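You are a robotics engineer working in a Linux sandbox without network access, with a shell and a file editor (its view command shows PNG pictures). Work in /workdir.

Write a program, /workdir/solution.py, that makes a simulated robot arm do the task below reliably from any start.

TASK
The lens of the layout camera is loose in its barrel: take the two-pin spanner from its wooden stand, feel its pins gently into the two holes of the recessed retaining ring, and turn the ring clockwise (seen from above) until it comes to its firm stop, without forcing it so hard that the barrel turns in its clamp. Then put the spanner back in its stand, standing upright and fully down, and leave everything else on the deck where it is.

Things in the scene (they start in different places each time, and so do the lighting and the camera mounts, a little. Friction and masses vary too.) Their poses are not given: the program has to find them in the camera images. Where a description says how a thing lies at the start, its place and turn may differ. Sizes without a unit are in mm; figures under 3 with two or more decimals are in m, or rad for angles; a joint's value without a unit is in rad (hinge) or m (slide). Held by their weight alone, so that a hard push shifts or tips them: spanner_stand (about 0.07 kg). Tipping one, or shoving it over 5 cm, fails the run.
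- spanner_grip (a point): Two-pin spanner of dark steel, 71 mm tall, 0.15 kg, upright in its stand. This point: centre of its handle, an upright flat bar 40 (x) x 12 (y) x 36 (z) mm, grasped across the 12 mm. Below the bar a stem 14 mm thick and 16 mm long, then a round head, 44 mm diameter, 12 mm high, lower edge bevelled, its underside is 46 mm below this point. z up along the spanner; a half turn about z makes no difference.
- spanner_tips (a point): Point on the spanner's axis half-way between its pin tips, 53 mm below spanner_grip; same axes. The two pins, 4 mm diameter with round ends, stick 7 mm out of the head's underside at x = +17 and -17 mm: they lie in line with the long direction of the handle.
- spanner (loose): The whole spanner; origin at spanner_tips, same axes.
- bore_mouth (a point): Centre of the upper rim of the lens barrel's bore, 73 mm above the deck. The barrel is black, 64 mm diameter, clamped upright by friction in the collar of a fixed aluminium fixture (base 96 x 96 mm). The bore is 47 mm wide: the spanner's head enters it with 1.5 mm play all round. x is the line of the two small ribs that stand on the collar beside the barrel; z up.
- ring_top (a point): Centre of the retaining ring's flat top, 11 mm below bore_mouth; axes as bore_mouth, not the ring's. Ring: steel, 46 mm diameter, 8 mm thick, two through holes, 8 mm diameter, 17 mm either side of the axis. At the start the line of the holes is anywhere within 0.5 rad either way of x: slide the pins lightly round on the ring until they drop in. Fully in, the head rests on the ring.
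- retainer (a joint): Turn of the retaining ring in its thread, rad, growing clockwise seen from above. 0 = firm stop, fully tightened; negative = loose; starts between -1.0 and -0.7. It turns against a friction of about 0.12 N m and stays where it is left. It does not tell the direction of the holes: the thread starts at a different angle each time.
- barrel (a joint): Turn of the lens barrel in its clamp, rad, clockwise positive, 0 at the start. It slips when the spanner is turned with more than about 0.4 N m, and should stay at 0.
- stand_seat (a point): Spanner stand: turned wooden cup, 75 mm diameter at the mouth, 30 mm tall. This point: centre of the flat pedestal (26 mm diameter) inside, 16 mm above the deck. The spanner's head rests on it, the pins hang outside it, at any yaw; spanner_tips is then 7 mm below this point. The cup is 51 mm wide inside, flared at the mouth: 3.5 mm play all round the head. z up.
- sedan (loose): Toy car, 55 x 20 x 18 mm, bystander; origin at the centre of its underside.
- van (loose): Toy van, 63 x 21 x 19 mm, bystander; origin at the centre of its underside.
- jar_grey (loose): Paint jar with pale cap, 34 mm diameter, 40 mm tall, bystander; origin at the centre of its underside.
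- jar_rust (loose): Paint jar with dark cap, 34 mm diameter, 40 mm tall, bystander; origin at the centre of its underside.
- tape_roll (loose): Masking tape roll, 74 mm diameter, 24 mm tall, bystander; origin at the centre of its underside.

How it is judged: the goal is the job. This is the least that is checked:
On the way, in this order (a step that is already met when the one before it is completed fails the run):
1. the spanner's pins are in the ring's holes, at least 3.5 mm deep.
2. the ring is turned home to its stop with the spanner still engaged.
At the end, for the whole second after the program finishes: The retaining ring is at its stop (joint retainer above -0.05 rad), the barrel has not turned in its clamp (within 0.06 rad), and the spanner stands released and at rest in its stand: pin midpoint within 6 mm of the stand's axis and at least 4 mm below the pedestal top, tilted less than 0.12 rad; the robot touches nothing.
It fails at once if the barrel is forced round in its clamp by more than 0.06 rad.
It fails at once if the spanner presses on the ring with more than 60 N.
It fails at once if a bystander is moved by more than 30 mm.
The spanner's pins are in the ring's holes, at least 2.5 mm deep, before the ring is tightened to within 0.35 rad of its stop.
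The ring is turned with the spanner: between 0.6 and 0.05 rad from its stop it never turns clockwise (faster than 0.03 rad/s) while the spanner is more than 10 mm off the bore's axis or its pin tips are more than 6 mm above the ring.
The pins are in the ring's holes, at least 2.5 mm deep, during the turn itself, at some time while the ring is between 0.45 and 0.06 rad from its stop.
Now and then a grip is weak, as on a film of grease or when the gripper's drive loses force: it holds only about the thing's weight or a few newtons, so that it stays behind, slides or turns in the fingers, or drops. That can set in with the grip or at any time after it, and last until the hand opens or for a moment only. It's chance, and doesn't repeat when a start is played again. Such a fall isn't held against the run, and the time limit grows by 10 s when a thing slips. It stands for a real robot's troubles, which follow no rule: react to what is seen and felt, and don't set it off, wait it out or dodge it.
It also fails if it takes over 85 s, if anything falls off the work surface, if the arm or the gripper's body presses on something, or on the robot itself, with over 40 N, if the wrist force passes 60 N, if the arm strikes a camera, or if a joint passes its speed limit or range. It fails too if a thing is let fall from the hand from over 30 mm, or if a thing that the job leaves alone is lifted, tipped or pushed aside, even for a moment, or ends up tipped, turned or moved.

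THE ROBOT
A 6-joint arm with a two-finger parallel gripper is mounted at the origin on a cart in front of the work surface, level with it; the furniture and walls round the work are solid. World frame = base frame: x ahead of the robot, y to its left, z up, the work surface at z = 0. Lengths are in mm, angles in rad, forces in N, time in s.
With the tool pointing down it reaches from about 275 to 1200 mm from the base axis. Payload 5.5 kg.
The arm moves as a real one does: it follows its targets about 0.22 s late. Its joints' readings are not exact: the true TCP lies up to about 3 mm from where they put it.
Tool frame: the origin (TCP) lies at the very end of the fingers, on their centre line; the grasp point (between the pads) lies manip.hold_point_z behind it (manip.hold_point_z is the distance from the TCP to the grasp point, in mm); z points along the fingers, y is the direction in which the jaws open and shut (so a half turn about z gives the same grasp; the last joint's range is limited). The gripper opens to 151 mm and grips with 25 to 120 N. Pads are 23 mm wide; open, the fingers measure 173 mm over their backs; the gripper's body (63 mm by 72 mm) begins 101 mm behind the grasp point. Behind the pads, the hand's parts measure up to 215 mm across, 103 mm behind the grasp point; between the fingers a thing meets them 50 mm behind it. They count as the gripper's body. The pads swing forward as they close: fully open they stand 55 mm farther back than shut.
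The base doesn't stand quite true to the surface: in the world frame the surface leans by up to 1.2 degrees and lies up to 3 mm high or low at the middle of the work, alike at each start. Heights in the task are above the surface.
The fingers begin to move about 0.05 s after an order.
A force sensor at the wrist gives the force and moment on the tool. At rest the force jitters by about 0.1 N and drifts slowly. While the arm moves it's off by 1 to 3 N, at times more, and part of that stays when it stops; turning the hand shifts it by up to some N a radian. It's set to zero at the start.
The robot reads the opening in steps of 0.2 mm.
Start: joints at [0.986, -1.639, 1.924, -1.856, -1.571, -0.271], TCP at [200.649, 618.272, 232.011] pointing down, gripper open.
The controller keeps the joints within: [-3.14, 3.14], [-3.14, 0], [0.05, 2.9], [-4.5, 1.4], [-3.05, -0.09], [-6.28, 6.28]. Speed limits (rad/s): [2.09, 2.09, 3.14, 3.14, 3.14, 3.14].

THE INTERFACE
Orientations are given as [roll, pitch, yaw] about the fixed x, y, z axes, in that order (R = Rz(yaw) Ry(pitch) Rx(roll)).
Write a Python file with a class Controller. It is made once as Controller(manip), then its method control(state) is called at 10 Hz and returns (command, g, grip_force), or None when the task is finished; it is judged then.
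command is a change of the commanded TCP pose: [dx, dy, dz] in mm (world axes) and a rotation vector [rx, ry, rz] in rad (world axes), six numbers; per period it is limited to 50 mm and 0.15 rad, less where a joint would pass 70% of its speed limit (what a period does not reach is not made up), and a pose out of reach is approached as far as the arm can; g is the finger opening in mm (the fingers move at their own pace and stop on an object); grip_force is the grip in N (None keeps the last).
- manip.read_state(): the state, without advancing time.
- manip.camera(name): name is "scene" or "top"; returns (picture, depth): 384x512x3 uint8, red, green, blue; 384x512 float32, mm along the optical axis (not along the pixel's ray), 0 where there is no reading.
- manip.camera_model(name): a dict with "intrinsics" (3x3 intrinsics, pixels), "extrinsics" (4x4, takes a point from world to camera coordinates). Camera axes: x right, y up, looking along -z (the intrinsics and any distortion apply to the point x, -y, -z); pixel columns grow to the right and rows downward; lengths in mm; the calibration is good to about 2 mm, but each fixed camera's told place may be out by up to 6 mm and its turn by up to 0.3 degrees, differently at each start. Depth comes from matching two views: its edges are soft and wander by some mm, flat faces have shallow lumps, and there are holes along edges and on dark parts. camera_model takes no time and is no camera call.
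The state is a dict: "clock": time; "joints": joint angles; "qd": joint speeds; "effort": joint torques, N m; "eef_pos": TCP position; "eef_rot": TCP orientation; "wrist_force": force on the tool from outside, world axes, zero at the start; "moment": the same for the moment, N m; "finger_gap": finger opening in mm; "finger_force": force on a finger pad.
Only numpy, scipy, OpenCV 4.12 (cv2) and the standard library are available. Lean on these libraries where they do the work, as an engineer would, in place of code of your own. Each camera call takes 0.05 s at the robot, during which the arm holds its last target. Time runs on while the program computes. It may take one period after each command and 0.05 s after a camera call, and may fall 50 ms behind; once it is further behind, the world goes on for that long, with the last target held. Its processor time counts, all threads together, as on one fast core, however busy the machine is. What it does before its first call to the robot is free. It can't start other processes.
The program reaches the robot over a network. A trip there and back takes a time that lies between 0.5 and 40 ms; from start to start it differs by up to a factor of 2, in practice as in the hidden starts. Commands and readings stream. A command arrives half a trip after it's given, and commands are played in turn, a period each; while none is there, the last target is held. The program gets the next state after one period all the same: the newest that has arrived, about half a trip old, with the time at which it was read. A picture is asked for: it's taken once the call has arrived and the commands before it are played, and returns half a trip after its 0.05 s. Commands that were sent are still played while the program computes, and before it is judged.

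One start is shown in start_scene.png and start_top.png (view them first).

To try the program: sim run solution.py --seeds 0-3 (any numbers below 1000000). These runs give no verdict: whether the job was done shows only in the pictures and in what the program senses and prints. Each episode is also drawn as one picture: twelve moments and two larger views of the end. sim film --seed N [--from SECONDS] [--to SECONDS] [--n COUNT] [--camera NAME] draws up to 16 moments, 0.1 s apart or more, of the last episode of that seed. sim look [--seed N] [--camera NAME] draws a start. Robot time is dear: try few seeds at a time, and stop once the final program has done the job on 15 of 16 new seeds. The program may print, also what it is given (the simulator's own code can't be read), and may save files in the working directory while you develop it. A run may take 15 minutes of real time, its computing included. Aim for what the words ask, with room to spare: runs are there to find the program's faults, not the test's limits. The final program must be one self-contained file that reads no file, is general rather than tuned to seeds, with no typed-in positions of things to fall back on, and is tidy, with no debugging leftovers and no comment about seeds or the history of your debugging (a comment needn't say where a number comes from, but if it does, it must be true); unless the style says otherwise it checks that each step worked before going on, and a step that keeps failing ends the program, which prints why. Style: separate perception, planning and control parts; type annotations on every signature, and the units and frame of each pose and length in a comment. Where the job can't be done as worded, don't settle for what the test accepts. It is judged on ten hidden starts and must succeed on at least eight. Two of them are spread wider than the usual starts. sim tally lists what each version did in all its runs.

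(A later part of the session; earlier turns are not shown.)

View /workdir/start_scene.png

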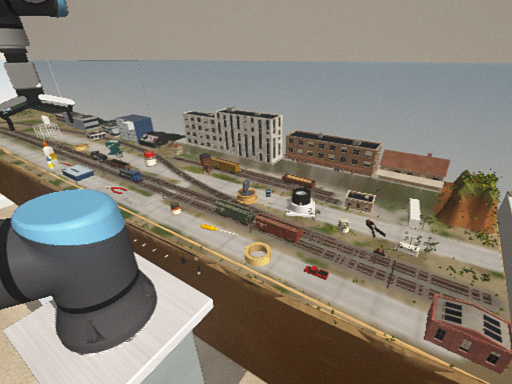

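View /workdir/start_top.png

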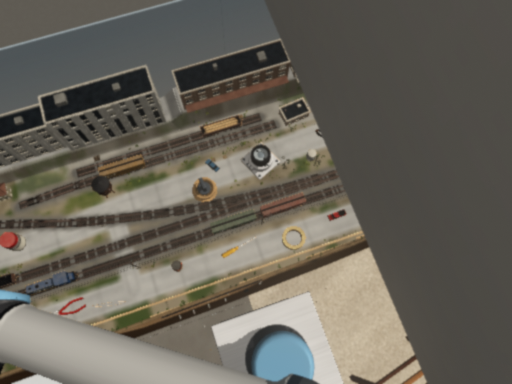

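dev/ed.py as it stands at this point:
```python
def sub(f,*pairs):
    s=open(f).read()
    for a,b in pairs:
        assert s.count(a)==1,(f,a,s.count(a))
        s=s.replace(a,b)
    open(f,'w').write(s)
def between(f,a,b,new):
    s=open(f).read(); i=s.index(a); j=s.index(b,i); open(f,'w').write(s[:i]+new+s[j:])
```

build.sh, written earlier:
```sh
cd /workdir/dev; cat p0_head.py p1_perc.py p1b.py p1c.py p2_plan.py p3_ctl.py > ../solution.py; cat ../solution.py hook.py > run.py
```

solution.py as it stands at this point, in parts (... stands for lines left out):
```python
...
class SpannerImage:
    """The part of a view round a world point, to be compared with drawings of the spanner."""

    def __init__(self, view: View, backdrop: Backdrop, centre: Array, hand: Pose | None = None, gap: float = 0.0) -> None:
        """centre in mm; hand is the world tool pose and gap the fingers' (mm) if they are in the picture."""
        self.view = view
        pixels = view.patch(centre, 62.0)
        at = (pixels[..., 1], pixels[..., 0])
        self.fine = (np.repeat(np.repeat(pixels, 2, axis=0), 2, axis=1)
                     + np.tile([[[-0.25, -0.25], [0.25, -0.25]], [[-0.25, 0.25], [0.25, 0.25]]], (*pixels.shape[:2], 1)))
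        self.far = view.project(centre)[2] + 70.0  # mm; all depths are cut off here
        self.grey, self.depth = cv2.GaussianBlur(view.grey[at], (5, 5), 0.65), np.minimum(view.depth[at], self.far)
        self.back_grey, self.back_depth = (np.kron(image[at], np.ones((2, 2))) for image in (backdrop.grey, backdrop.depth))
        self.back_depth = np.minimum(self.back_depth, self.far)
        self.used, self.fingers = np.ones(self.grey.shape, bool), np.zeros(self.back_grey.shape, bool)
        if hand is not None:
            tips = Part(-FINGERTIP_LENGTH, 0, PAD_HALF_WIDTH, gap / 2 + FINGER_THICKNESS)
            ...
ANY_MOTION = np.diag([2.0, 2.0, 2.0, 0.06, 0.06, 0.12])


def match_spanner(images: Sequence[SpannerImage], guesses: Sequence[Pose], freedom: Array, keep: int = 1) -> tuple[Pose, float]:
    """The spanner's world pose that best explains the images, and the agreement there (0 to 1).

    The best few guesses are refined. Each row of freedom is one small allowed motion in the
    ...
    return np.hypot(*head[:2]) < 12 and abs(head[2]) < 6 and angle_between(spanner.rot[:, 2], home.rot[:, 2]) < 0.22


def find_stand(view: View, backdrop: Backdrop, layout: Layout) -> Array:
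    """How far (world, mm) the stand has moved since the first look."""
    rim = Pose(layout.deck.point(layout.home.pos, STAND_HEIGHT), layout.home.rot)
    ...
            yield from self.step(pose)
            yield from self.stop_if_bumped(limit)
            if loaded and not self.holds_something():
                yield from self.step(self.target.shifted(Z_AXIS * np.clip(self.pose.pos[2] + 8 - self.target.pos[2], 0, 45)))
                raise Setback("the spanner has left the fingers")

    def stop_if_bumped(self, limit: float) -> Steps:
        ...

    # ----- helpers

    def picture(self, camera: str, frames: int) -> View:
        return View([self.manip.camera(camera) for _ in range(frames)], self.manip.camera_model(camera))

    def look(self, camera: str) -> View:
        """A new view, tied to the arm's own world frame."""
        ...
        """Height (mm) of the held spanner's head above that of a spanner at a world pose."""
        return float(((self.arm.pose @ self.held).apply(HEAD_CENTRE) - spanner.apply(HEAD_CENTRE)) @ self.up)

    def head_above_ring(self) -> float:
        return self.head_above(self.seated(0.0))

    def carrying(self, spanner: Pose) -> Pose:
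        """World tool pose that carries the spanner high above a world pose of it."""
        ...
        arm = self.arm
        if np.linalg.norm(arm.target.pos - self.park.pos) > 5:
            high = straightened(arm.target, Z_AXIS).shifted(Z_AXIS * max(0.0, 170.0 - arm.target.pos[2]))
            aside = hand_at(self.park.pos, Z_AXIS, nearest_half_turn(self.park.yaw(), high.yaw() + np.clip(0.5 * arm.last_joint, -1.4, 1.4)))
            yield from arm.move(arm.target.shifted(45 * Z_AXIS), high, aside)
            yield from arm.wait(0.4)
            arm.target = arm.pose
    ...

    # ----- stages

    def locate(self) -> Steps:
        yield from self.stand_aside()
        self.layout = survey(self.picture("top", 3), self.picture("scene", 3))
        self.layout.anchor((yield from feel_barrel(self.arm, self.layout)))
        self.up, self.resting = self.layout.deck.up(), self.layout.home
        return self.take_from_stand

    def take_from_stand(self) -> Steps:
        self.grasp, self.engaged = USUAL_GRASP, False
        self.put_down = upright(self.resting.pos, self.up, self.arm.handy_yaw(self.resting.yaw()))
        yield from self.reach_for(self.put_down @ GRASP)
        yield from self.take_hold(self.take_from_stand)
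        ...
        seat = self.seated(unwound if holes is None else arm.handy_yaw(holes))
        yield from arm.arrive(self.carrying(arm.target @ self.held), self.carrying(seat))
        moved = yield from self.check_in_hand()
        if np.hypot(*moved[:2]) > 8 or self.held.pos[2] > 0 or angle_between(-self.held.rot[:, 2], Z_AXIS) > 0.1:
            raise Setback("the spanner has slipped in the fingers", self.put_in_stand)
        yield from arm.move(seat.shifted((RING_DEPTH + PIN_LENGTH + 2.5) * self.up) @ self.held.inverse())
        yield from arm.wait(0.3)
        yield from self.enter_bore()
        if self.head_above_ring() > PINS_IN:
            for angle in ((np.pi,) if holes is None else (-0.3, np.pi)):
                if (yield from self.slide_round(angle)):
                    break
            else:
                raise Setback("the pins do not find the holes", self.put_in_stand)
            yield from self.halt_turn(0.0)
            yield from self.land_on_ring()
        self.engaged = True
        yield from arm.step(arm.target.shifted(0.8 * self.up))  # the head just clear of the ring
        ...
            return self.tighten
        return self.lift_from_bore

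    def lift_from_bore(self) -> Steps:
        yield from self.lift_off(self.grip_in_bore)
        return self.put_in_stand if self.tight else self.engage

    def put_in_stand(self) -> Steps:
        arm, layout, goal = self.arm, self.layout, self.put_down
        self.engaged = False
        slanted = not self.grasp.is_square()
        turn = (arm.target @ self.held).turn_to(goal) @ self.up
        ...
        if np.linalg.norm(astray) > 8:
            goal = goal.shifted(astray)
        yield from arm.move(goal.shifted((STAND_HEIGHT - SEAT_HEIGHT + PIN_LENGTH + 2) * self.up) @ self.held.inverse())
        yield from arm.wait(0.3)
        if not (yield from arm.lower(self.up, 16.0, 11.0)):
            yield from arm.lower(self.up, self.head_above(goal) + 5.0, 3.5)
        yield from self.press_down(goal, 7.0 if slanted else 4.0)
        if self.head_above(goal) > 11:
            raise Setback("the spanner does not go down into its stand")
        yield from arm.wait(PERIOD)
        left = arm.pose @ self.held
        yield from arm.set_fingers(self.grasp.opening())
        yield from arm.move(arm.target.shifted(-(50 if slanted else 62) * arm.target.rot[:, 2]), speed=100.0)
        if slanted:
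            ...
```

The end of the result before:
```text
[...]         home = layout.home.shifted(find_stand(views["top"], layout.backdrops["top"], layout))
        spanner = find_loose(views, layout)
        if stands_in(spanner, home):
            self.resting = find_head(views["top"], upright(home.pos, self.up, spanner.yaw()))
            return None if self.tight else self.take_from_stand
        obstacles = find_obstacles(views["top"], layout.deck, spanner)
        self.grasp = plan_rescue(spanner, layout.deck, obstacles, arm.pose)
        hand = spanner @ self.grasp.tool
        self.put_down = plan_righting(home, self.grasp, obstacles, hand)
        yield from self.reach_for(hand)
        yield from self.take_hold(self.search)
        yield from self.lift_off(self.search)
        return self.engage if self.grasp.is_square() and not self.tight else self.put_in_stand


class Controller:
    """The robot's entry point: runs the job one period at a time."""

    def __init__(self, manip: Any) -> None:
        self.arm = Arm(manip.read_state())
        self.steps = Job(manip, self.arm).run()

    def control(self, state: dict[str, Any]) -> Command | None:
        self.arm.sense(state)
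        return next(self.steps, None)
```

```bash
cd /workdir/dev; python3 - <<'E'
from ed import *
sub('p3_ctl.py',("""                yield from self.step(self.target.shifted(Z_AXIS * np.clip(self.pose.pos[2] + 8 - self.target.pos[2], 0, 45)))
""","""                rise = np.clip(self.pose.pos[2] + 8 - self.target.pos[2], 0, 45)  # mm: do not follow it down
                yield from self.step(self.target.shifted(rise * Z_AXIS))
"""),
("""            aside = hand_at(self.park.pos, Z_AXIS, nearest_half_turn(self.park.yaw(), high.yaw() + np.clip(0.5 * arm.last_joint, -1.4, 1.4)))
""","""            aside = hand_at(self.park.pos, Z_AXIS, arm.handy_yaw(self.park.yaw()))
"""),
("""        if np.hypot(*moved[:2]) > 8 or self.held.pos[2] > 0 or angle_between(-self.held.rot[:, 2], Z_AXIS) > 0.1:
""","""        on_handle = -20 < self.held.pos[2] < 0  # mm: the pads are clear of the stem and cover half the handle
        if np.hypot(*moved[:2]) > 8 or not on_handle or angle_between(-self.held.rot[:, 2], Z_AXIS) > 0.1:
"""),
("    def locate(self) -> Steps:\n",'    def locate(self) -> Steps:\n        """See where things are, then feel where the barrel is exactly."""\n'),
("    def take_from_stand(self) -> Steps:\n",'    def take_from_stand(self) -> Steps:\n        """Grip the spanner where it stands and lift it off its pedestal."""\n'),
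("    def lift_from_bore(self) -> Steps:\n",'    def lift_from_bore(self) -> Steps:\n        """Draw the pins out of the ring."""\n'),
("    def put_in_stand(self) -> Steps:\n",'    def put_in_stand(self) -> Steps:\n        """Carry the spanner to its stand, feel it down onto the pedestal and let go."""\n'),
("""        yield from arm.wait(0.3)

        scene = self.look("scene")
        expected = upright(layout.deck.point(left.apply(HEAD_CENTRE), SEAT_HEIGHT + GRIP_TO_HEAD), self.up, left.yaw())
        image = SpannerImage(scene, layout.backdrops["scene"], expected.apply(-20 * Z_AXIS), arm.pose, arm.gap)
        seen, agreement = match_spanner([image], [expected], ANY_MOTION[[0, 1, 2, 5]])
        if agreement < 0.65 or not stands_in(seen, expected):
            raise Setback("the spanner is not seen standing in its stand")
        if self.tight:
            return None
        self.resting = find_head(scene, expected).shifted(layout.head_bias)
        return self.take_from_stand
""","""        yield from arm.wait(0.3)
        scene = self.look("scene")
        expected = upright(layout.deck.point(left.apply(HEAD_CENTRE), SEAT_HEIGHT + GRIP_TO_HEAD), self.up, left.yaw())
        if not seen_standing(scene, layout, expected, arm.pose, arm.gap):
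            raise Setback("the spanner is not seen standing in its stand")
        if self.tight:
            return None
        self.resting = find_head(scene, expected).shifted(layout.head_bias)
        return self.take_from_stand
"""),
("    def picture(self, camera: str, frames: int) -> View:\n",'    def picture(self, camera: str, frames: int) -> View:\n        """A new view, in the world frame as that camera\'s told place gives it."""\n'),
("    def head_above_ring(self) -> float:\n",'    def head_above_ring(self) -> float:\n        """Height (mm) of the held spanner\'s head above the ring."""\n'),
)
sub('p1c.py',("def find_stand(",'''def seen_standing(scene: View, layout: Layout, expected: Pose, hand: Pose, gap: float) -> bool:
    """Whether the spanner shows upright at about a world pose, below the fingers (world tool pose; gap, mm)."""
    image = SpannerImage(scene, layout.backdrops["scene"], expected.apply(-20 * Z_AXIS), hand, gap)
    seen, agreement = match_spanner([image], [expected], ANY_MOTION[[0, 1, 2, 5]])
    return agreement > 0.65 and stands_in(seen, expected)


def find_stand('''))
sub('p1b.py',("    def __init__(self, view: View, backdrop: Backdrop, centre: Array, hand: Pose | None = None, gap: float = 0.0) -> None:","    def __init__(self, view: View, backdrop: Backdrop, centre: Array, hand: Pose | None = None,\n                 gap: float = 0.0) -> None:"),
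("""        self.fine = (np.repeat(np.repeat(pixels, 2, axis=0), 2, axis=1)
                     + np.tile([[[-0.25, -0.25], [0.25, -0.25]], [[-0.25, 0.25], [0.25, 0.25]]], (*pixels.shape[:2], 1)))
""","""        quarters = np.tile([[[-0.25, -0.25], [0.25, -0.25]], [[-0.25, 0.25], [0.25, 0.25]]], (*pixels.shape[:2], 1))
        self.fine = pixels.repeat(2, axis=0).repeat(2, axis=1) + quarters  # four rays per pixel, px
"""),
("        self.back_grey, self.back_depth = (np.kron(image[at], np.ones((2, 2))) for image in (backdrop.grey, backdrop.depth))\n        self.back_depth = np.minimum(self.back_depth, self.far)\n","        self.back_grey = np.kron(backdrop.grey[at], np.ones((2, 2)))\n        self.back_depth = np.kron(np.minimum(backdrop.depth[at], self.far), np.ones((2, 2)))\n"),
("def match_spanner(images: Sequence[SpannerImage], guesses: Sequence[Pose], freedom: Array, keep: int = 1) -> tuple","def match_spanner(images: Sequence[SpannerImage], guesses: Sequence[Pose], freedom: Array,\n                  keep: int = 1) -> tuple"))
E
sh build.sh; awk 'length>120{print FILENAME": "FNR}' ../solution.py; sed -n '1,/== Planning/p' ../solution.py | head -c 29000
```

```bash
cd /workdir; sim run solution.py --seeds 100-103
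```

```text
"""Tighten the lens retaining ring with the two-pin spanner, then put the spanner back.

Units everywhere: mm, rad, s, N, N m; image positions in pixels (px).
Frames: "world" is the robot's base frame; "tool" has its origin at the TCP, z along the fingers
and y along the jaws' travel; "spanner" has its origin at the centre of the handle, x along the
handle and z up the spanner; "barrel" has its origin at the bore mouth and z up. A pose maps
points of its own frame to its parent's.

Parts: geometry, perception (pictures -> poses), planning (poses -> hand poses), control (arm
motion and touch) and the job that runs them in turn.
"""
from __future__ import annotations

from collections import Counter
from collections.abc import Callable, Generator, Sequence
from contextlib import suppress
from dataclasses import dataclass
from typing import Any

import cv2
import numpy as np
from scipy import ndimage, optimize
from scipy.spatial import KDTree
from scipy.spatial.transform import Rotation

Array = np.ndarray
Command = tuple[Array, float, float]  # change of the TCP pose (mm, rad; world axes), opening (mm), grip (N)
Steps = Generator[Command, None, Any]  # a motion: yields one command per period, may return a result
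Stage = Callable[[], Steps]  # a piece of the job; its result is the next stage
cv2.setNumThreads(1)


class Setback(Exception):
    """A step has not worked; the message says why. remedy is the stage to go on with, if it is known."""

    def __init__(self, reason: str, remedy: Stage | None = None) -> None:
        super().__init__(reason)
        self.remedy = remedy


# ======================================== Geometry ========================================

X_AXIS, Y_AXIS, Z_AXIS = np.eye(3)


@dataclass(frozen=True)
class Pose:
    """Rigid pose: position (mm) and rotation matrix of a frame, in its parent frame."""

    pos: Array
    rot: Array

    def __matmul__(self, other: Pose) -> Pose:
        return Pose(self.apply(other.pos), self.rot @ other.rot)

    def inverse(self) -> Pose:
        return Pose(-self.rot.T @ self.pos, self.rot.T)

    def apply(self, points: Array) -> Array:
        """Own frame -> parent frame, mm."""
        return points @ self.rot.T + self.pos

    def local(self, points: Array) -> Array:
        """Parent frame -> own frame, mm."""
        return (points - self.pos) @ self.rot

    def shifted(self, offset: Array) -> Pose:
        """Moved by offset (mm, parent axes)."""
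        return Pose(self.pos + offset, self.rot)

    def turned(self, rotvec: Array) -> Pose:
        """Turned about its own origin by a rotation vector (rad, parent axes)."""
        return Pose(self.pos, cv2.Rodrigues(np.asarray(rotvec, float))[0] @ self.rot)

    def turn_to(self, other: Pose) -> Array:
        """Rotation vector (rad, parent axes) that takes this orientation to the other's."""
        return Rotation.from_matrix(other.rot @ self.rot.T).as_rotvec()

    def pivoted(self, rotvec: Array, pivot: Array) -> Pose:
        """Turned by a rotation vector (rad, parent axes) about a point (mm, parent frame)."""
        turned = self.turned(rotvec)
        return turned.shifted(pivot - turned.apply(self.local(pivot)))

    def yaw(self) -> float:
        """Heading of its x axis about the parent's z axis, rad."""
        return float(np.arctan2(self.rot[1, 0], self.rot[0, 0]))


def upright(pos: Array, up: Array, yaw: float) -> Pose:
    """Pose at pos (mm) whose z axis is the unit vector up and whose x axis heads along yaw (rad)."""
    y = np.cross(up, [np.cos(yaw), np.sin(yaw), 0.0])
    y /= np.linalg.norm(y)
    return Pose(np.asarray(pos, float), np.column_stack([np.cross(y, up), y, up]))


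def angle_between(a: Array, b: Array) -> float:
    """Angle (rad) between two unit vectors."""
    return float(np.arccos(np.clip(a @ b, -1, 1)))


def nearest_half_turn(angle: float, reference: float) -> float:
    """angle plus the number of half turns that brings it nearest to reference, rad."""
    return reference + (angle - reference + np.pi / 2) % np.pi - np.pi / 2


@dataclass(frozen=True)
class Part:
    """A cylinder (half_y is None) or a box, centred on its solid's z axis; mm, solid's frame."""

    bottom: float
    top: float
    half_x: float
    half_y: float | None = None

    def distance(self, points: Array) -> Array:
        """Signed distance (mm, negative inside) of points given in the solid's frame."""
        x, y, z = np.moveaxis(points, -1, 0)
        along = np.maximum(self.bottom - z, z - self.top)
        if self.half_y is None:
            return np.maximum(along, np.hypot(x, y) - self.half_x)
        return np.maximum(along, np.maximum(abs(x) - self.half_x, abs(y) - self.half_y))

    def corners(self) -> Array:
        """Points (mm, solid's frame) whose convex hull is the part."""
        if self.half_y is None:
            angle = np.linspace(0, 2 * np.pi, 32, endpoint=False)
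            rim = self.half_x * np.column_stack([np.cos(angle), np.sin(angle)])
        else:
            rim = np.array([[1, 1], [1, -1], [-1, -1], [-1, 1]]) * [self.half_x, self.half_y]
        return np.array([[x, y, z] for z in (self.bottom, self.top) for x, y in rim])


Solid = tuple[Part, ...]


def solid_distance(solid: Solid, points: Array) -> Array:
    """Signed distance (mm) to a solid of points given in its frame."""
    return np.min([part.distance(points) for part in solid], axis=0)


# Spanner frame, mm.
HANDLE, STEM, HEAD, BEVEL = Part(-18, 18, 20, 6), Part(-34, -18, 7), Part(-42, -34, 22), Part(-46, -42, 19.5)
SPANNER: Solid = (HANDLE, STEM, HEAD, BEVEL)
SPANNER_CORNERS = np.vstack([part.corners() for part in SPANNER])
LYING_TILT = 1.87  # rad from upright when it lies on its head's rim and its handle's end
GRIP_TO_HEAD = 46.0  # handle centre down to the head's underside
HEAD_CENTRE = np.array([0.0, 0.0, -40.0])
PIN_LENGTH = 7.0
PIN_CIRCLE = 17.0  # radius on which the pins and the ring's holes lie
# Barrel frame, mm.
BARREL = Part(-33, 0, 32)  # the black part above the collar
BORE_MOUTH_HEIGHT = 73.0  # above the deck
BORE_RADIUS, RING_DEPTH, LENS_RADIUS, HOLE_RADIUS = 23.5, 11.0, 11.0, 4.0
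# The stand's rim and pedestal, mm above the deck.
STAND_HEIGHT, SEAT_HEIGHT = 30.0, 16.0
STAND_AND_MARGIN = Part(-STAND_HEIGHT, 2, 46)  # from the centre of its rim, mm
# Tool frame, mm.
PAD_HALF_WIDTH, FINGER_THICKNESS, FINGERTIP_LENGTH = 11.5, 8.5, 30.0


# ======================================= Perception =======================================

WORK_AREA = np.array([[300.0, -600.0], [760.0, 600.0]])  # searched part of the deck: world xy, mm
SURROUNDINGS = np.array([[340.0, -900.0], [1200.0, 900.0]])  # where obstacles are looked for: world xy, mm
GAMMA = 2.2  # grey level -> light
BALLAST = 6.0  # mm by which the modelled ground, as the cameras see it, lies above the deck
IN_HAND_RISE = 1.9  # mm by which the soft pictures put a held spanner too high
SOFT_DEPTH = 2.5  # mm by which the soft depth readings put a small thing too far away
CELL = 4.0  # height-map cell, mm
# (outer radius, height above the deck) of the steps of each round thing, mm.
BARREL_PROFILE = ((22, 64), (31, 70), (41, 36), (50, 8))
LOADED_STAND_PROFILE = ((6, 68), (20, 42), (36, 26), (50, 2))


class View:
    """One camera's pictures, averaged over some frames. Its "world" is the camera's told one."""

    def __init__(self, frames: Sequence[tuple[Array, Array]], model: dict[str, Array]) -> None:
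        self.colour = np.mean([picture for picture, _ in frames], axis=0, dtype=np.float32)
        self.grey = cv2.cvtColor(self.colour, cv2.COLOR_RGB2GRAY)
        depths = np.array([depth for _, depth in frames])
        readings = np.count_nonzero(depths, axis=0)
        # Along the optical axis, mm; NaN without a reading.
        self.depth = np.where(readings > 0, depths.sum(axis=0) / np.maximum(readings, 1), np.nan)
        self.intrinsics = np.asarray(model["intrinsics"])
        extrinsics = np.diag([1.0, -1.0, -1.0, 1.0]) @ model["extrinsics"]
        self.pose = Pose(extrinsics[:3, 3], extrinsics[:3, :3]).inverse()  # world; looks along +z

    def project(self, points: Array) -> Array:
        """World points (mm) -> column (px), row (px) and depth (mm)."""
        image = self.pose.local(points) @ self.intrinsics.T
        return np.concatenate([image[..., :2] / image[..., 2:], image[..., 2:]], axis=-1)

    def rays(self, pixels: Array) -> Array:
        """World step (mm) per mm of depth through the given (column, row) pixels."""
        homogeneous = np.concatenate([pixels, np.ones_like(pixels[..., :1])], axis=-1)
        return homogeneous @ (self.pose.rot @ np.linalg.inv(self.intrinsics)).T

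    def cloud(self, area: Array = WORK_AREA, where: Array | bool = True) -> Array:
        """The depth readings of the chosen pixels over an area (world xy corners) as world points, mm."""
        rows, columns = np.nonzero(np.isfinite(self.depth) & where)
        rays = self.rays(np.column_stack([columns, rows]).astype(float))
        points = self.pose.pos + rays * self.depth[rows, columns, None]
        return points[np.all((points[:, :2] > area[0]) & (points[:, :2] < area[1]), axis=1)]

    def patch(self, centre: Array, radius: float) -> Array:
        """The (column, row) pixels of a square of half-side radius (mm) round a world point."""
        column, row, depth = self.project(centre)
        half = int(np.ceil(radius * self.intrinsics[0, 0] / depth))
        rows = np.clip(np.arange(-half, half + 1) + round(row), 0, self.grey.shape[0] - 1)
        columns = np.clip(np.arange(-half, half + 1) + round(column), 0, self.grey.shape[1] - 1)
        return np.stack(np.meshgrid(columns, rows), axis=-1)

    def woodiness(self) -> Array:
        """How warm each pixel's colour is: high on the stand, and much the same in light and shadow."""
        red, _, blue = np.moveaxis(self.colour, -1, 0)
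        return (red - blue) / (red + blue + 10)

    def brightness(self, pixels: Array) -> Array:
        """Grey level at fractional (column, row) pixels."""
        return ndimage.map_coordinates(self.grey, [pixels[..., 1], pixels[..., 0]], order=1, mode="nearest")


@dataclass(frozen=True)
class Deck:
    """The work surface: z = slope . (x, y) + level; world frame, mm."""

    slope: Array
    level: float

    def height(self, points: Array) -> Array:
        """Height (mm) of world points above the deck."""
        return points[..., 2] - points[..., :2] @ self.slope - self.level

    def point(self, xy: Array, height: float) -> Array:
        """World point (mm) at a height (mm) above the deck."""
        return np.append(xy[:2], xy[:2] @ self.slope + self.level + height)

    def through(self, point: Array, height: float) -> Deck:
        """The parallel deck above which a world point (mm) has the given height (mm)."""
        return Deck(self.slope, self.level + float(self.height(point)) - height)

    def up(self) -> Array:
        """Its unit normal, world axes."""
        normal = np.append(-self.slope, 1.0)
        return normal / np.linalg.norm(normal)


def fit_deck(cloud: Array) -> Deck:
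    """The plane through the flat ground of a cloud (world, mm), ignoring what stands on it."""
    points = cloud[abs(cloud[:, 2]) < 25][::3]
    design = np.column_stack([points[:, :2], np.ones(len(points))])
    ground = np.ones(len(points), bool)
    for band in (10, 5, 3, 2, 2, 2):
        plane = np.linalg.lstsq(design[ground], points[ground, 2], rcond=None)[0]
        ground = abs(design @ plane - points[:, 2]) < band
    return Deck(plane[:2], float(plane[2]))


def height_map(cloud: Array, deck: Deck) -> Array:
    """Greatest height (mm above the deck) in each cell of the work area; NaN where unseen."""
    heights = deck.height(cloud)
    low = (heights > -15) & (heights < 130)
    cells = ((cloud[low, :2] - WORK_AREA[0]) / CELL).astype(int)
    grid = np.full(np.ceil((WORK_AREA[1] - WORK_AREA[0]) / CELL).astype(int), np.nan, np.float32)
    np.fmax.at(grid, tuple(cells.T), heights[low])
    return grid


def profile_misfit(grid: Array, profile: Sequence[tuple[float, float]]) -> Array:
    """For each cell, how far (mm) the height map is from a round stepped thing centred there."""
    reach = int(profile[-1][0] / CELL)
    radius = CELL * np.hypot(*np.mgrid[-reach:reach + 1, -reach:reach + 1])
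    seen = np.isfinite(grid).astype(np.float32)
    worst = 30.0  # mm: cap on one cell's misfit, and the misfit of a step that is not seen
    total, inner = np.zeros_like(grid), -1.0
    for outer, height in profile:
        ring = ((radius > inner) & (radius <= outer)).astype(np.float32)
        error = np.nan_to_num(np.minimum(abs(grid - height), worst))
        total += (cv2.filter2D(error, -1, ring) + 0.3 * worst) / (cv2.filter2D(seen, -1, ring) + 0.3)
        inner = outer
    return total / len(profile)


def best_cell(misfit: Array) -> tuple[Array, float]:
    """World xy (mm) and value of the lowest cell of a misfit map."""
    cell = np.unravel_index(np.argmin(misfit), misfit.shape)
    return WORK_AREA[0] + CELL * (np.array(cell) + 0.5), float(misfit[cell])


def outline(view: View, part: Part, pose: Pose) -> tuple[Array, Array]:
    """The corners of a part's outline in the picture, in the world (mm) and in the picture (px)."""
    corners = pose.apply(part.corners())
    pixels = view.project(corners)[:, :2].astype(np.float32)
    hull = cv2.convexHull(pixels, returnPoints=False).ravel()
    return corners[hull], pixels[hull]


def outline_samples(view: View, part: Part, pose: Pose) -> tuple[Array, Array]:
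    """World points (mm) a pixel apart on a part's outline, and their outward normals in the picture."""
    corners, pixels = outline(view, part, pose)
    sides = np.roll(pixels, -1, axis=0) - pixels
    lengths = np.linalg.norm(sides, axis=1, keepdims=True)
    ends = np.append(0, np.cumsum(lengths))
    marks = np.arange(0.5, ends[-1], 1.0)
    side = np.searchsorted(ends, marks) - 1
    share = (marks - ends[side])[:, None] / lengths[side]
    points = corners[side] + share * (np.roll(corners, -1, axis=0) - corners)[side]
    return points, (sides[:, ::-1] * [1, -1] / lengths)[side]


def render_depth(view: View, solid: Solid, pose: Pose, pixels: Array) -> Array:
    """Depth (mm) at which each pixel's ray meets a solid at a world pose; infinite where it misses."""
    origin, rays = pose.local(view.pose.pos), view.rays(pixels.astype(float)) @ pose.rot
    depth = np.full(pixels.shape[:-1], np.inf)
    for part in solid:
        slabs = [(2, part.bottom, part.top)]
        if part.half_y is None:
            square, middle = np.sum(rays[..., :2] ** 2, axis=-1), -rays[..., :2] @ origin[:2]
            spread = middle ** 2 - square * (origin[:2] @ origin[:2] - part.half_x ** 2)
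            root = np.sqrt(np.maximum(spread, 0))
            enter, leave = (middle - root) / square, (middle + root) / square
        else:
            slabs += [(0, -part.half_x, part.half_x), (1, -part.half_y, part.half_y)]
            enter, leave = -np.inf, np.inf
        for axis, low, high in slabs:
            crossings = [(face - origin[axis]) / (rays[..., axis] + 1e-12) for face in (low, high)]
            enter, leave = np.maximum(enter, np.minimum(*crossings)), np.minimum(leave, np.maximum(*crossings))
        depth = np.where(enter < leave, np.minimum(depth, enter), depth)
    return depth


def surface_samples(view: View, part: Part, pose: Pose) -> tuple[Array, Array]:
    """World points (mm) on a part's visible faces, away from its edges, and the depths (mm) read there."""
    pixels = view.patch(pose.pos, 60.0)
    depth = np.nan_to_num(render_depth(view, (part,), pose, pixels), posinf=0.0)
    read = view.depth[pixels[..., 1], pixels[..., 0]]
    inner = (depth > 0) & (abs(cv2.GaussianBlur(depth, (3, 3), 0) - depth) < 1.5) & np.isfinite(read)
    return view.pose.pos + view.rays(pixels[inner].astype(float)) * depth[inner, None], read[inner]


def edge_contrast(view: View, points: Array, normals: Array) -> Array:
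    """How clearly (0 to 1) the picture goes from dark inside to brighter outside at world points (mm)."""
    pixels = view.project(points)[..., :2]
    inside, outside = view.brightness(pixels - 0.8 * normals), view.brightness(pixels + 0.8 * normals)
    return np.clip(np.log((outside + 10) / (inside + 10)), 0, 1)


def fit_barrel(view: View, pose: Pose) -> Array:
    """The bore mouth (world, mm), from a rough world pose of the barrel.

    The sharp colour edges place the black barrel across the view, the depth readings along it.
    """
    edge, normals = outline_samples(view, BARREL, pose)
    steps = np.arange(-15, 15.1, 1.5)
    shifts = np.stack(np.meshgrid(steps, steps), axis=-1).reshape(-1, 2) @ view.pose.rot[:, :2].T
    pose = pose.shifted(shifts[np.argmax(edge_contrast(view, edge + shifts[:, None], normals).mean(axis=1))])
    across = np.linspace(-1.25, 1.25, 11)  # px
    for _ in range(5):
        edge, normals = outline_samples(view, BARREL, pose)
        surface, read = surface_samples(view, BARREL, pose)
        pixels = view.project(edge)[:, :2]
        profiles = view.brightness(pixels[:, None] + across[:, None] * normals[:, None])
        light = profiles ** GAMMA
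        darkness = np.clip((light[:, -1:] - light) / np.maximum(light[:, -1:] - light[:, :1], 1.0), 0, 1)
        offsets = across[0] + (darkness.sum(axis=1) - 0.5) * (across[1] - across[0])  # px, outwards
        weights = np.clip((profiles[:, -1] - profiles[:, 0] - 10) / 50, 0, 1) / 0.3  # 1/px

        def residuals(shift: Array) -> Array:
            slid = np.sum((view.project(edge + shift)[:, :2] - pixels) * normals, axis=1)
            return np.concatenate([weights * (slid - offsets), (view.project(surface + shift)[:, 2] - read) / 4])

        pose = pose.shifted(optimize.least_squares(residuals, np.zeros(3), loss="soft_l1", x_scale=8.0, ftol=1e-3).x)
    if edge_contrast(view, edge, normals).mean() < 0.25 or np.sum(abs(view.project(surface)[:, 2] - read) < 10) < 30:
        raise Setback("the lens barrel is not seen")
    return pose.pos


def find_holes(view: View, mouth: Pose) -> tuple[Array, float | None]:
    """Match a drawing of the ring, seen down the bore at about the given world pose, to the picture.

    Returns the bore mouth (world, mm) and the heading of the line of the holes (world, rad), or
    None in its place if they do not show.
    """
    pixels = view.patch(mouth.pos, 36.0)
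    origin, rays = mouth.local(view.pose.pos), view.rays(pixels.astype(float)) @ mouth.rot
    at_mouth, at_ring = (origin[:2] + rays[..., :2] * (z - origin[2]) / rays[..., 2:] for z in (0, -RING_DEPTH))
    used = np.linalg.norm(at_mouth, axis=-1) < 26
    grey = view.grey[pixels[..., 1], pixels[..., 0]][used]

    def disc(points: Array, centre: Array, radius: float) -> Array:
        return np.clip(0.5 + (radius - np.linalg.norm(points - centre, axis=-1)) / 3.0, 0, 1)

    def mismatch(guess: Array) -> Array:
        """guess: the ring's centre (barrel frame, mm) and the holes' heading (rad)."""
        centre, pin = guess[:2], PIN_CIRCLE * np.array([np.cos(guess[2]), np.sin(guess[2])])
        floor = disc(at_mouth, centre, BORE_RADIUS) * disc(at_ring, centre, BORE_RADIUS - 0.5)
        lens = floor * disc(at_ring, centre, LENS_RADIUS)
        ring = (floor - lens) * (1 - 0.8 * sum(disc(at_ring, centre + side * pin, HOLE_RADIUS) for side in (1, -1)))
        layers = [lens, ring, ring * at_ring[..., 0], ring * at_ring[..., 1]]  # the rim may shade one side
        design = np.column_stack([np.ones(len(grey))] + [cv2.GaussianBlur(a, (5, 5), 0.8)[used] for a in layers])
        return np.append(design @ np.linalg.lstsq(design, grey, rcond=None)[0] - grey, 10 * centre)

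    headings = np.arange(0, np.pi, np.pi / 10)
    fits = [optimize.least_squares(mismatch, [0, 0, heading], ftol=1e-3, x_scale=[1, 1, 0.1]) for heading in headings]
    best = min(fits, key=lambda fit: fit.cost)
    rivals = [fit.cost for fit in fits if abs(np.sin(fit.x[2] - best.x[2])) > 0.3]
    clear = best.cost < 0.85 * min(rivals, default=np.inf)
    return mouth.apply(np.append(best.x[:2], 0)), mouth.yaw() + best.x[2] if clear else None


def find_handle(cloud: Array, deck: Deck, near: Array) -> tuple[Array, float]:
    """Centre (world xy, mm) and heading (rad) of the top of the handle standing near a world xy."""
    top = cloud[(np.linalg.norm(cloud[:, :2] - near, axis=1) < 32) & (abs(deck.height(cloud) - 76) < 12), :2]
    if len(top) < 8:
        raise Setback("the spanner's handle is not seen in its stand")
    long_axis = np.linalg.eigh(np.cov(top.T))[1][:, -1]
    return top.mean(axis=0), float(np.arctan2(long_axis[1], long_axis[0]))


def find_head(view: View, spanner: Pose) -> Pose:
    """Refine the world pose of the spanner in its stand from the grey disc of its head in the wood."""
    woodiness = view.woodiness()
    angles, radii = np.linspace(0, 2 * np.pi, 48, endpoint=False), np.arange(12, 30, 0.25)
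    spokes = np.column_stack([np.cos(angles), np.sin(angles), np.zeros_like(angles)])
    for _ in range(3):
        pixels = view.project(spanner.apply(spokes[:, None] * radii[:, None] + HEAD.top * Z_AXIS))
        profiles = ndimage.map_coordinates(woodiness, [pixels[..., 1], pixels[..., 0]], order=1)
        wood = profiles > (np.median(profiles[:, 0]) + np.median(profiles[:, -1])) / 2
        edge = spokes * radii[np.argmax(wood, axis=1), None] + HEAD.top * Z_AXIS
        around = view.project(spanner.apply(edge))[:, :2]
        covers = [outline(view, part, spanner)[1] for part in (HANDLE, STEM)]
        free = [all(cv2.pointPolygonTest(c, tuple(pixel), True) < -1 for c in covers) for pixel in around]
        edge = edge[wood[:, -1] & ~wood[:, 0] & free, :2]
        if len(edge) < 12:
            raise Setback("the spanner's head is not seen in its stand")
        circle = optimize.least_squares(
            lambda c: np.append(np.linalg.norm(edge - c[:2], axis=1) - c[2], c[2] - HEAD.half_x + 1),
            [0, 0, HEAD.half_x], loss="soft_l1", f_scale=0.7).x
        spanner = spanner.shifted(spanner.rot[:, :2] @ circle[:2])
    return spanner


@dataclass(frozen=True)
class Backdrop:
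    """What a camera saw at the start, with the spanner painted out."""

    grey: Array
    depth: Array  # mm
    woodiness: Array  # NaN where the spanner was

    @staticmethod
    def behind(view: View, spanner: Pose) -> Backdrop:
        """spanner is its world pose in that view."""
        pixels = view.patch(spanner.pos, 70.0)
        covered = np.zeros(view.grey.shape, np.uint8)
        covered[pixels[..., 1], pixels[..., 0]] = np.isfinite(render_depth(view, SPANNER, spanner, pixels))
        covered = ndimage.binary_dilation(covered, iterations=2)

        def fill(image: Array, gaps: Array) -> Array:
            return image[tuple(ndimage.distance_transform_edt(gaps, return_distances=False, return_indices=True))]

        return Backdrop(fill(view.grey, covered), fill(view.depth, covered | np.isnan(view.depth)),
                        np.where(covered, np.nan, view.woodiness()))


class SpannerImage:
    """The part of a view round a world point, to be compared with drawings of the spanner."""

    def __init__(self, view: View, backdrop: Backdrop, centre: Array, hand: Pose | None = None,
                 gap: float = 0.0) -> None:
        """centre in mm; hand is the world tool pose and gap the fingers' (mm) if they are in the picture."""
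        self.view = view
        pixels = view.patch(centre, 62.0)
        at = (pixels[..., 1], pixels[..., 0])
        quarters = np.tile([[[-0.25, -0.25], [0.25, -0.25]], [[-0.25, 0.25], [0.25, 0.25]]], (*pixels.shape[:2], 1))
        self.fine = pixels.repeat(2, axis=0).repeat(2, axis=1) + quarters  # four rays per pixel, px
        self.far = view.project(centre)[2] + 70.0  # mm; all depths are cut off here
        self.grey, self.depth = cv2.GaussianBlur(view.grey[at], (5, 5), 0.65), np.minimum(view.depth[at], self.far)
        self.back_grey = np.kron(backdrop.grey[at], np.ones((2, 2)))
        self.back_depth = np.kron(np.minimum(backdrop.depth[at], self.far), np.ones((2, 2)))
        self.used, self.fingers = np.ones(self.grey.shape, bool), np.zeros(self.back_grey.shape, bool)
        if hand is not None:
            tips = Part(-FINGERTIP_LENGTH, 0, PAD_HALF_WIDTH, gap / 2 + FINGER_THICKNESS)
            depth = render_depth(view, (tips,), hand, self.fine)
            self.fingers = np.isfinite(depth)
            self.back_grey[self.fingers] = np.percentile(self.grey, 3)  # the fingers are black
            self.back_depth = np.minimum(self.back_depth, depth)
            knuckles = Part(-200, -FINGERTIP_LENGTH - 2, 18, gap / 2 + 28)
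            self.used = np.isinf(render_depth(view, (knuckles,), hand, pixels))

    def draw(self, pose: Pose) -> tuple[Array, Array, Array]:
        """Cover (0 to 1), grey level and depth (mm) of each pixel with the spanner at a world pose."""
        def shrink(layer: Array, blur: float) -> Array:
            blurred = cv2.GaussianBlur(layer.astype(np.float32), (7, 7), blur)
            return cv2.resize(blurred, self.grey.shape[::-1], interpolation=cv2.INTER_AREA)

        depth = render_depth(self.view, SPANNER, pose, self.fine) + SOFT_DEPTH
        front = depth < self.back_depth + np.where(self.fingers, 0, 10)
        cover, rest = shrink(front, 1.3), shrink(self.back_grey * ~front, 1.3)
        weights = cover ** 3 * self.used
        steel = np.sum(weights * (self.grey - rest)) / (np.sum(weights * cover) + 1e-6)  # from black to mid-grey
        return cover, rest + cover * min(steel, 105.0), shrink(np.minimum(depth, self.back_depth), 0.9)

    def residuals(self, pose: Pose) -> Array:
        """Weighted differences between the picture and the drawing of the spanner at a world pose."""
        _, grey, depth = self.draw(pose)
        return np.concatenate([(grey - self.grey)[self.used] / 25, np.nan_to_num(depth - self.depth)[self.used] / 10])

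    def agreement(self, pose: Pose) -> float:
        """Of the pixels where a spanner at a world pose would stand out, the share that read its depth."""
        cover, _, depth = self.draw(pose)
        on = (cover > 0.85) & (depth < self.back_depth[::2, ::2] - 10) & self.used & np.isfinite(self.depth)
        return float(np.sum(on & (abs(depth - self.depth) < 12)) / max(on.sum(), 15))


# Steps of the match: shifts (mm) along and turns (rad) about the spanner's own axes.
ANY_MOTION = np.diag([2.0, 2.0, 2.0, 0.06, 0.06, 0.12])


def match_spanner(images: Sequence[SpannerImage], guesses: Sequence[Pose], freedom: Array,
                  keep: int = 1) -> tuple[Pose, float]:
    """The spanner's world pose that best explains the images, and the agreement there (0 to 1).

    The best few guesses are refined. Each row of freedom is one small allowed motion in the
    spanner frame: a shift (mm) and a rotation vector (rad).
    """
    def residuals(step: Array, guess: Pose) -> Array:
        pose = moved(step, guess)
        return np.concatenate([image.residuals(pose) for image in images] + [0.3 * step])

    def moved(step: Array, guess: Pose) -> Pose:
        motion = step @ freedom
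        return guess.turned(guess.rot @ motion[3:]).shifted(guess.rot @ motion[:3])

    def jacobian(step: Array, guess: Pose) -> Array:
        return np.column_stack([residuals(step + unit, guess) - residuals(step - unit, guess)
                                for unit in np.eye(len(step)) / 2])

    start = np.zeros(len(freedom))
    ranked = sorted(guesses, key=lambda guess: np.sum(np.sqrt(1 + residuals(start, guess) ** 2)))
    fits = [(optimize.least_squares(residuals, start, jacobian, loss="soft_l1", ftol=1e-3, x_scale=4.0,
                                    max_nfev=10, args=(guess,)), guess) for guess in ranked[:keep]]
    fit, guess = min(fits, key=lambda pair: pair[0].cost)
    pose = moved(fit.x, guess)
    return pose, max(image.agreement(pose) for image in images)


@dataclass
class Layout:
    """What the first look has shown, in the world frame."""

    deck: Deck
    mouth: Array  # bore mouth, mm
    home: Pose  # the spanner standing in its stand at the first look
    holes: float | None  # heading of the line of the ring's holes, rad; None if it is not known
    backdrops: dict[str, Backdrop]  # by camera
    offsets: dict[str, Array]  # by camera: added to the points it gives, mm
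    head_bias: Array  # added to what find_head gives in the scene camera, mm

    def anchor(self, mouth: Array) -> None:
        """Shift everything so that the bore mouth is at the given world point (mm)."""
        shift = mouth - self.mouth
        self.mouth, self.home = mouth, self.home.shifted(shift)
        self.deck = self.deck.through(mouth, BORE_MOUTH_HEIGHT)
        self.offsets = {camera: offset + shift for camera, offset in self.offsets.items()}


def survey(top: View, scene: View) -> Layout:
    """Find the barrel, the holes and the spann
```

```text
seed 100: ran (51.15 s, 0.53 s of it while the program computed)
  peaks (forces smoothed over 0.04 s; joint_speed as a share of its limit): {'wrist_N': 18.58, 'joint_speed': 0.49}
  printed:
    The ring has met its stop after 0.83 rad, at 0.23 N m.
    Done: the spanner is back in its stand.
seed 101: ran (50.36 s, 0.47 s of it while the program computed)
  peaks (forces smoothed over 0.04 s; joint_speed as a share of its limit): {'wrist_N': 13.84, 'joint_speed': 0.5}
  printed:
    The ring has met its stop after 0.73 rad, at 0.21 N m.
    Done: the spanner is back in its stand.
seed 102: ran (49.1 s, 0.44 s of it while the program computed)
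  peaks (forces smoothed over 0.04 s; joint_speed as a share of its limit): {'wrist_N': 14.32, 'joint_speed': 0.49}
  printed:
    The ring has met its stop after 0.74 rad, at 0.23 N m.
    Done: the spanner is back in its stand.
seed 103: ran (50.66 s, 0.48 s of it while the program computed)
  peaks (forces smoothed over 0.04 s; joint_speed as a share of its limit): {'wrist_N': 14.51, 'joint_speed': 0.51}
  printed:
    The ring has met its stop after 0.81 rad, at 0.24 N m.
    Done: the spanner is back in its stand.
seed 100 drawn, picture: /workdir/pics/film_44_100.png
seed 101 drawn, picture: /workdir/pics/film_44_101.png
seed 102 drawn, picture: /workdir/pics/film_44_102.png
seed 103 drawn, picture: /workdir/pics/film_44_103.png
4 run
```

View /workdir/pics/film_44_100.png

```bash
cd /workdir && ls -t pics | head; sim tally | tail -30
```

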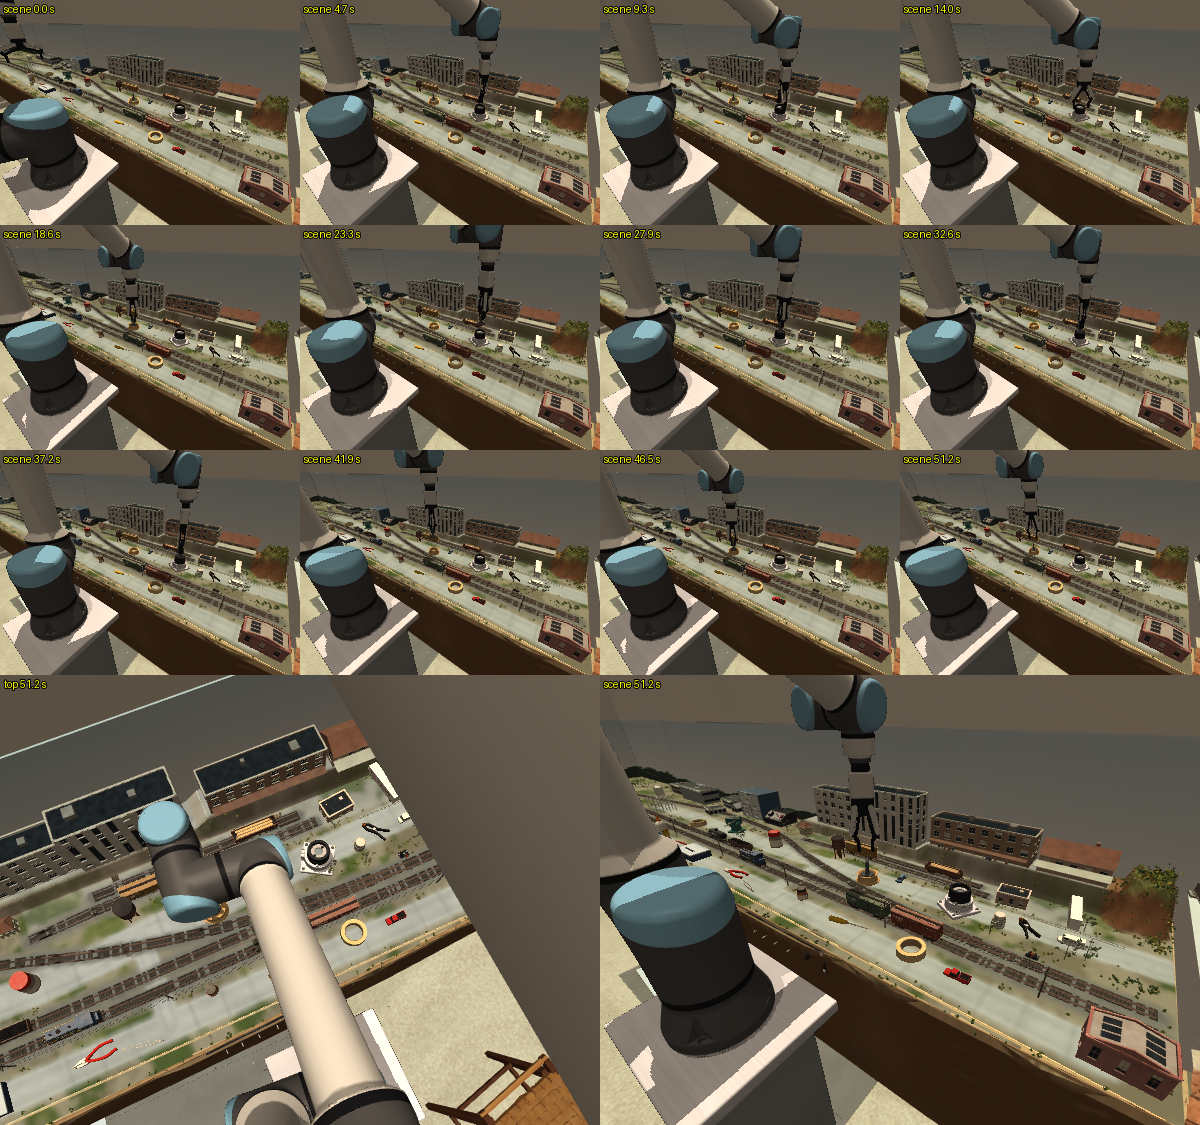

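```text
film_44_103.png
film_44_102.png
film_44_101.png
film_44_100.png
film_40_25.png
film_40_24.png
film_40_23.png
film_40_22.png
film_40_21.png
film_40_20.png
versions 1-3: 13 runs
version 4, dev/touch.py: 1 runs, on seeds 0; peak wrist force 14 N, highest fall 0 mm, largest shift of a thing to be left alone 0 mm
version 5, dev/run.py: 1 runs, on seeds 0; peak wrist force 17 N, highest fall 0 mm, largest shift of a thing to be left alone 0 mm
version 6, dev/run.py: 5 runs, on seeds 1-5; peak wrist force 60 N, highest fall 0 mm, largest shift of a thing to be left alone 0 mm
version 7, dev/run.py: 4 runs, on seeds 1-2,6-7; peak wrist force 16 N, highest fall 0 mm, largest shift of a thing to be left alone 0 mm
version 8, dev/run_topple.py: 2 runs, on seeds 9-10; peak wrist force 15 N, highest fall 1 mm, largest shift of a thing to be left alone 0 mm
version 9, dev/run_topple.py: 2 runs, on seeds 12-13; peak wrist force 61 N, highest fall 3 mm, largest shift of a thing to be left alone 0 mm
version 10, dev/run_topple.py: 2 runs, on seeds 14-15; peak wrist force 16 N, highest fall 2 mm, largest shift of a thing to be left alone 0 mm
version 11, dev/run_topple.py: 2 runs, on seeds 2-3; peak wrist force 16 N, highest fall 0 mm, largest shift of a thing to be left alone 0 mm
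version 12, dev/run_a.py: 1 runs, on seeds 16; peak wrist force 13 N, highest fall 0 mm, largest shift of a thing to be left alone 0 mm
version 13, dev/run_b.py: 1 runs, on seeds 17; peak wrist force 12 N, highest fall 0 mm, largest shift of a thing to be left alone 0 mm
version 14, dev/run.py: 6 runs, on seeds 20-25; peak wrist force 15 N, highest fall 0 mm, largest shift of a thing to be left alone 0 mm
version 15, solution.py as it stands: 4 runs, on seeds 100-103; peak wrist force 19 N, highest fall 0 mm, largest shift of a thing to be left alone 0 mm
```

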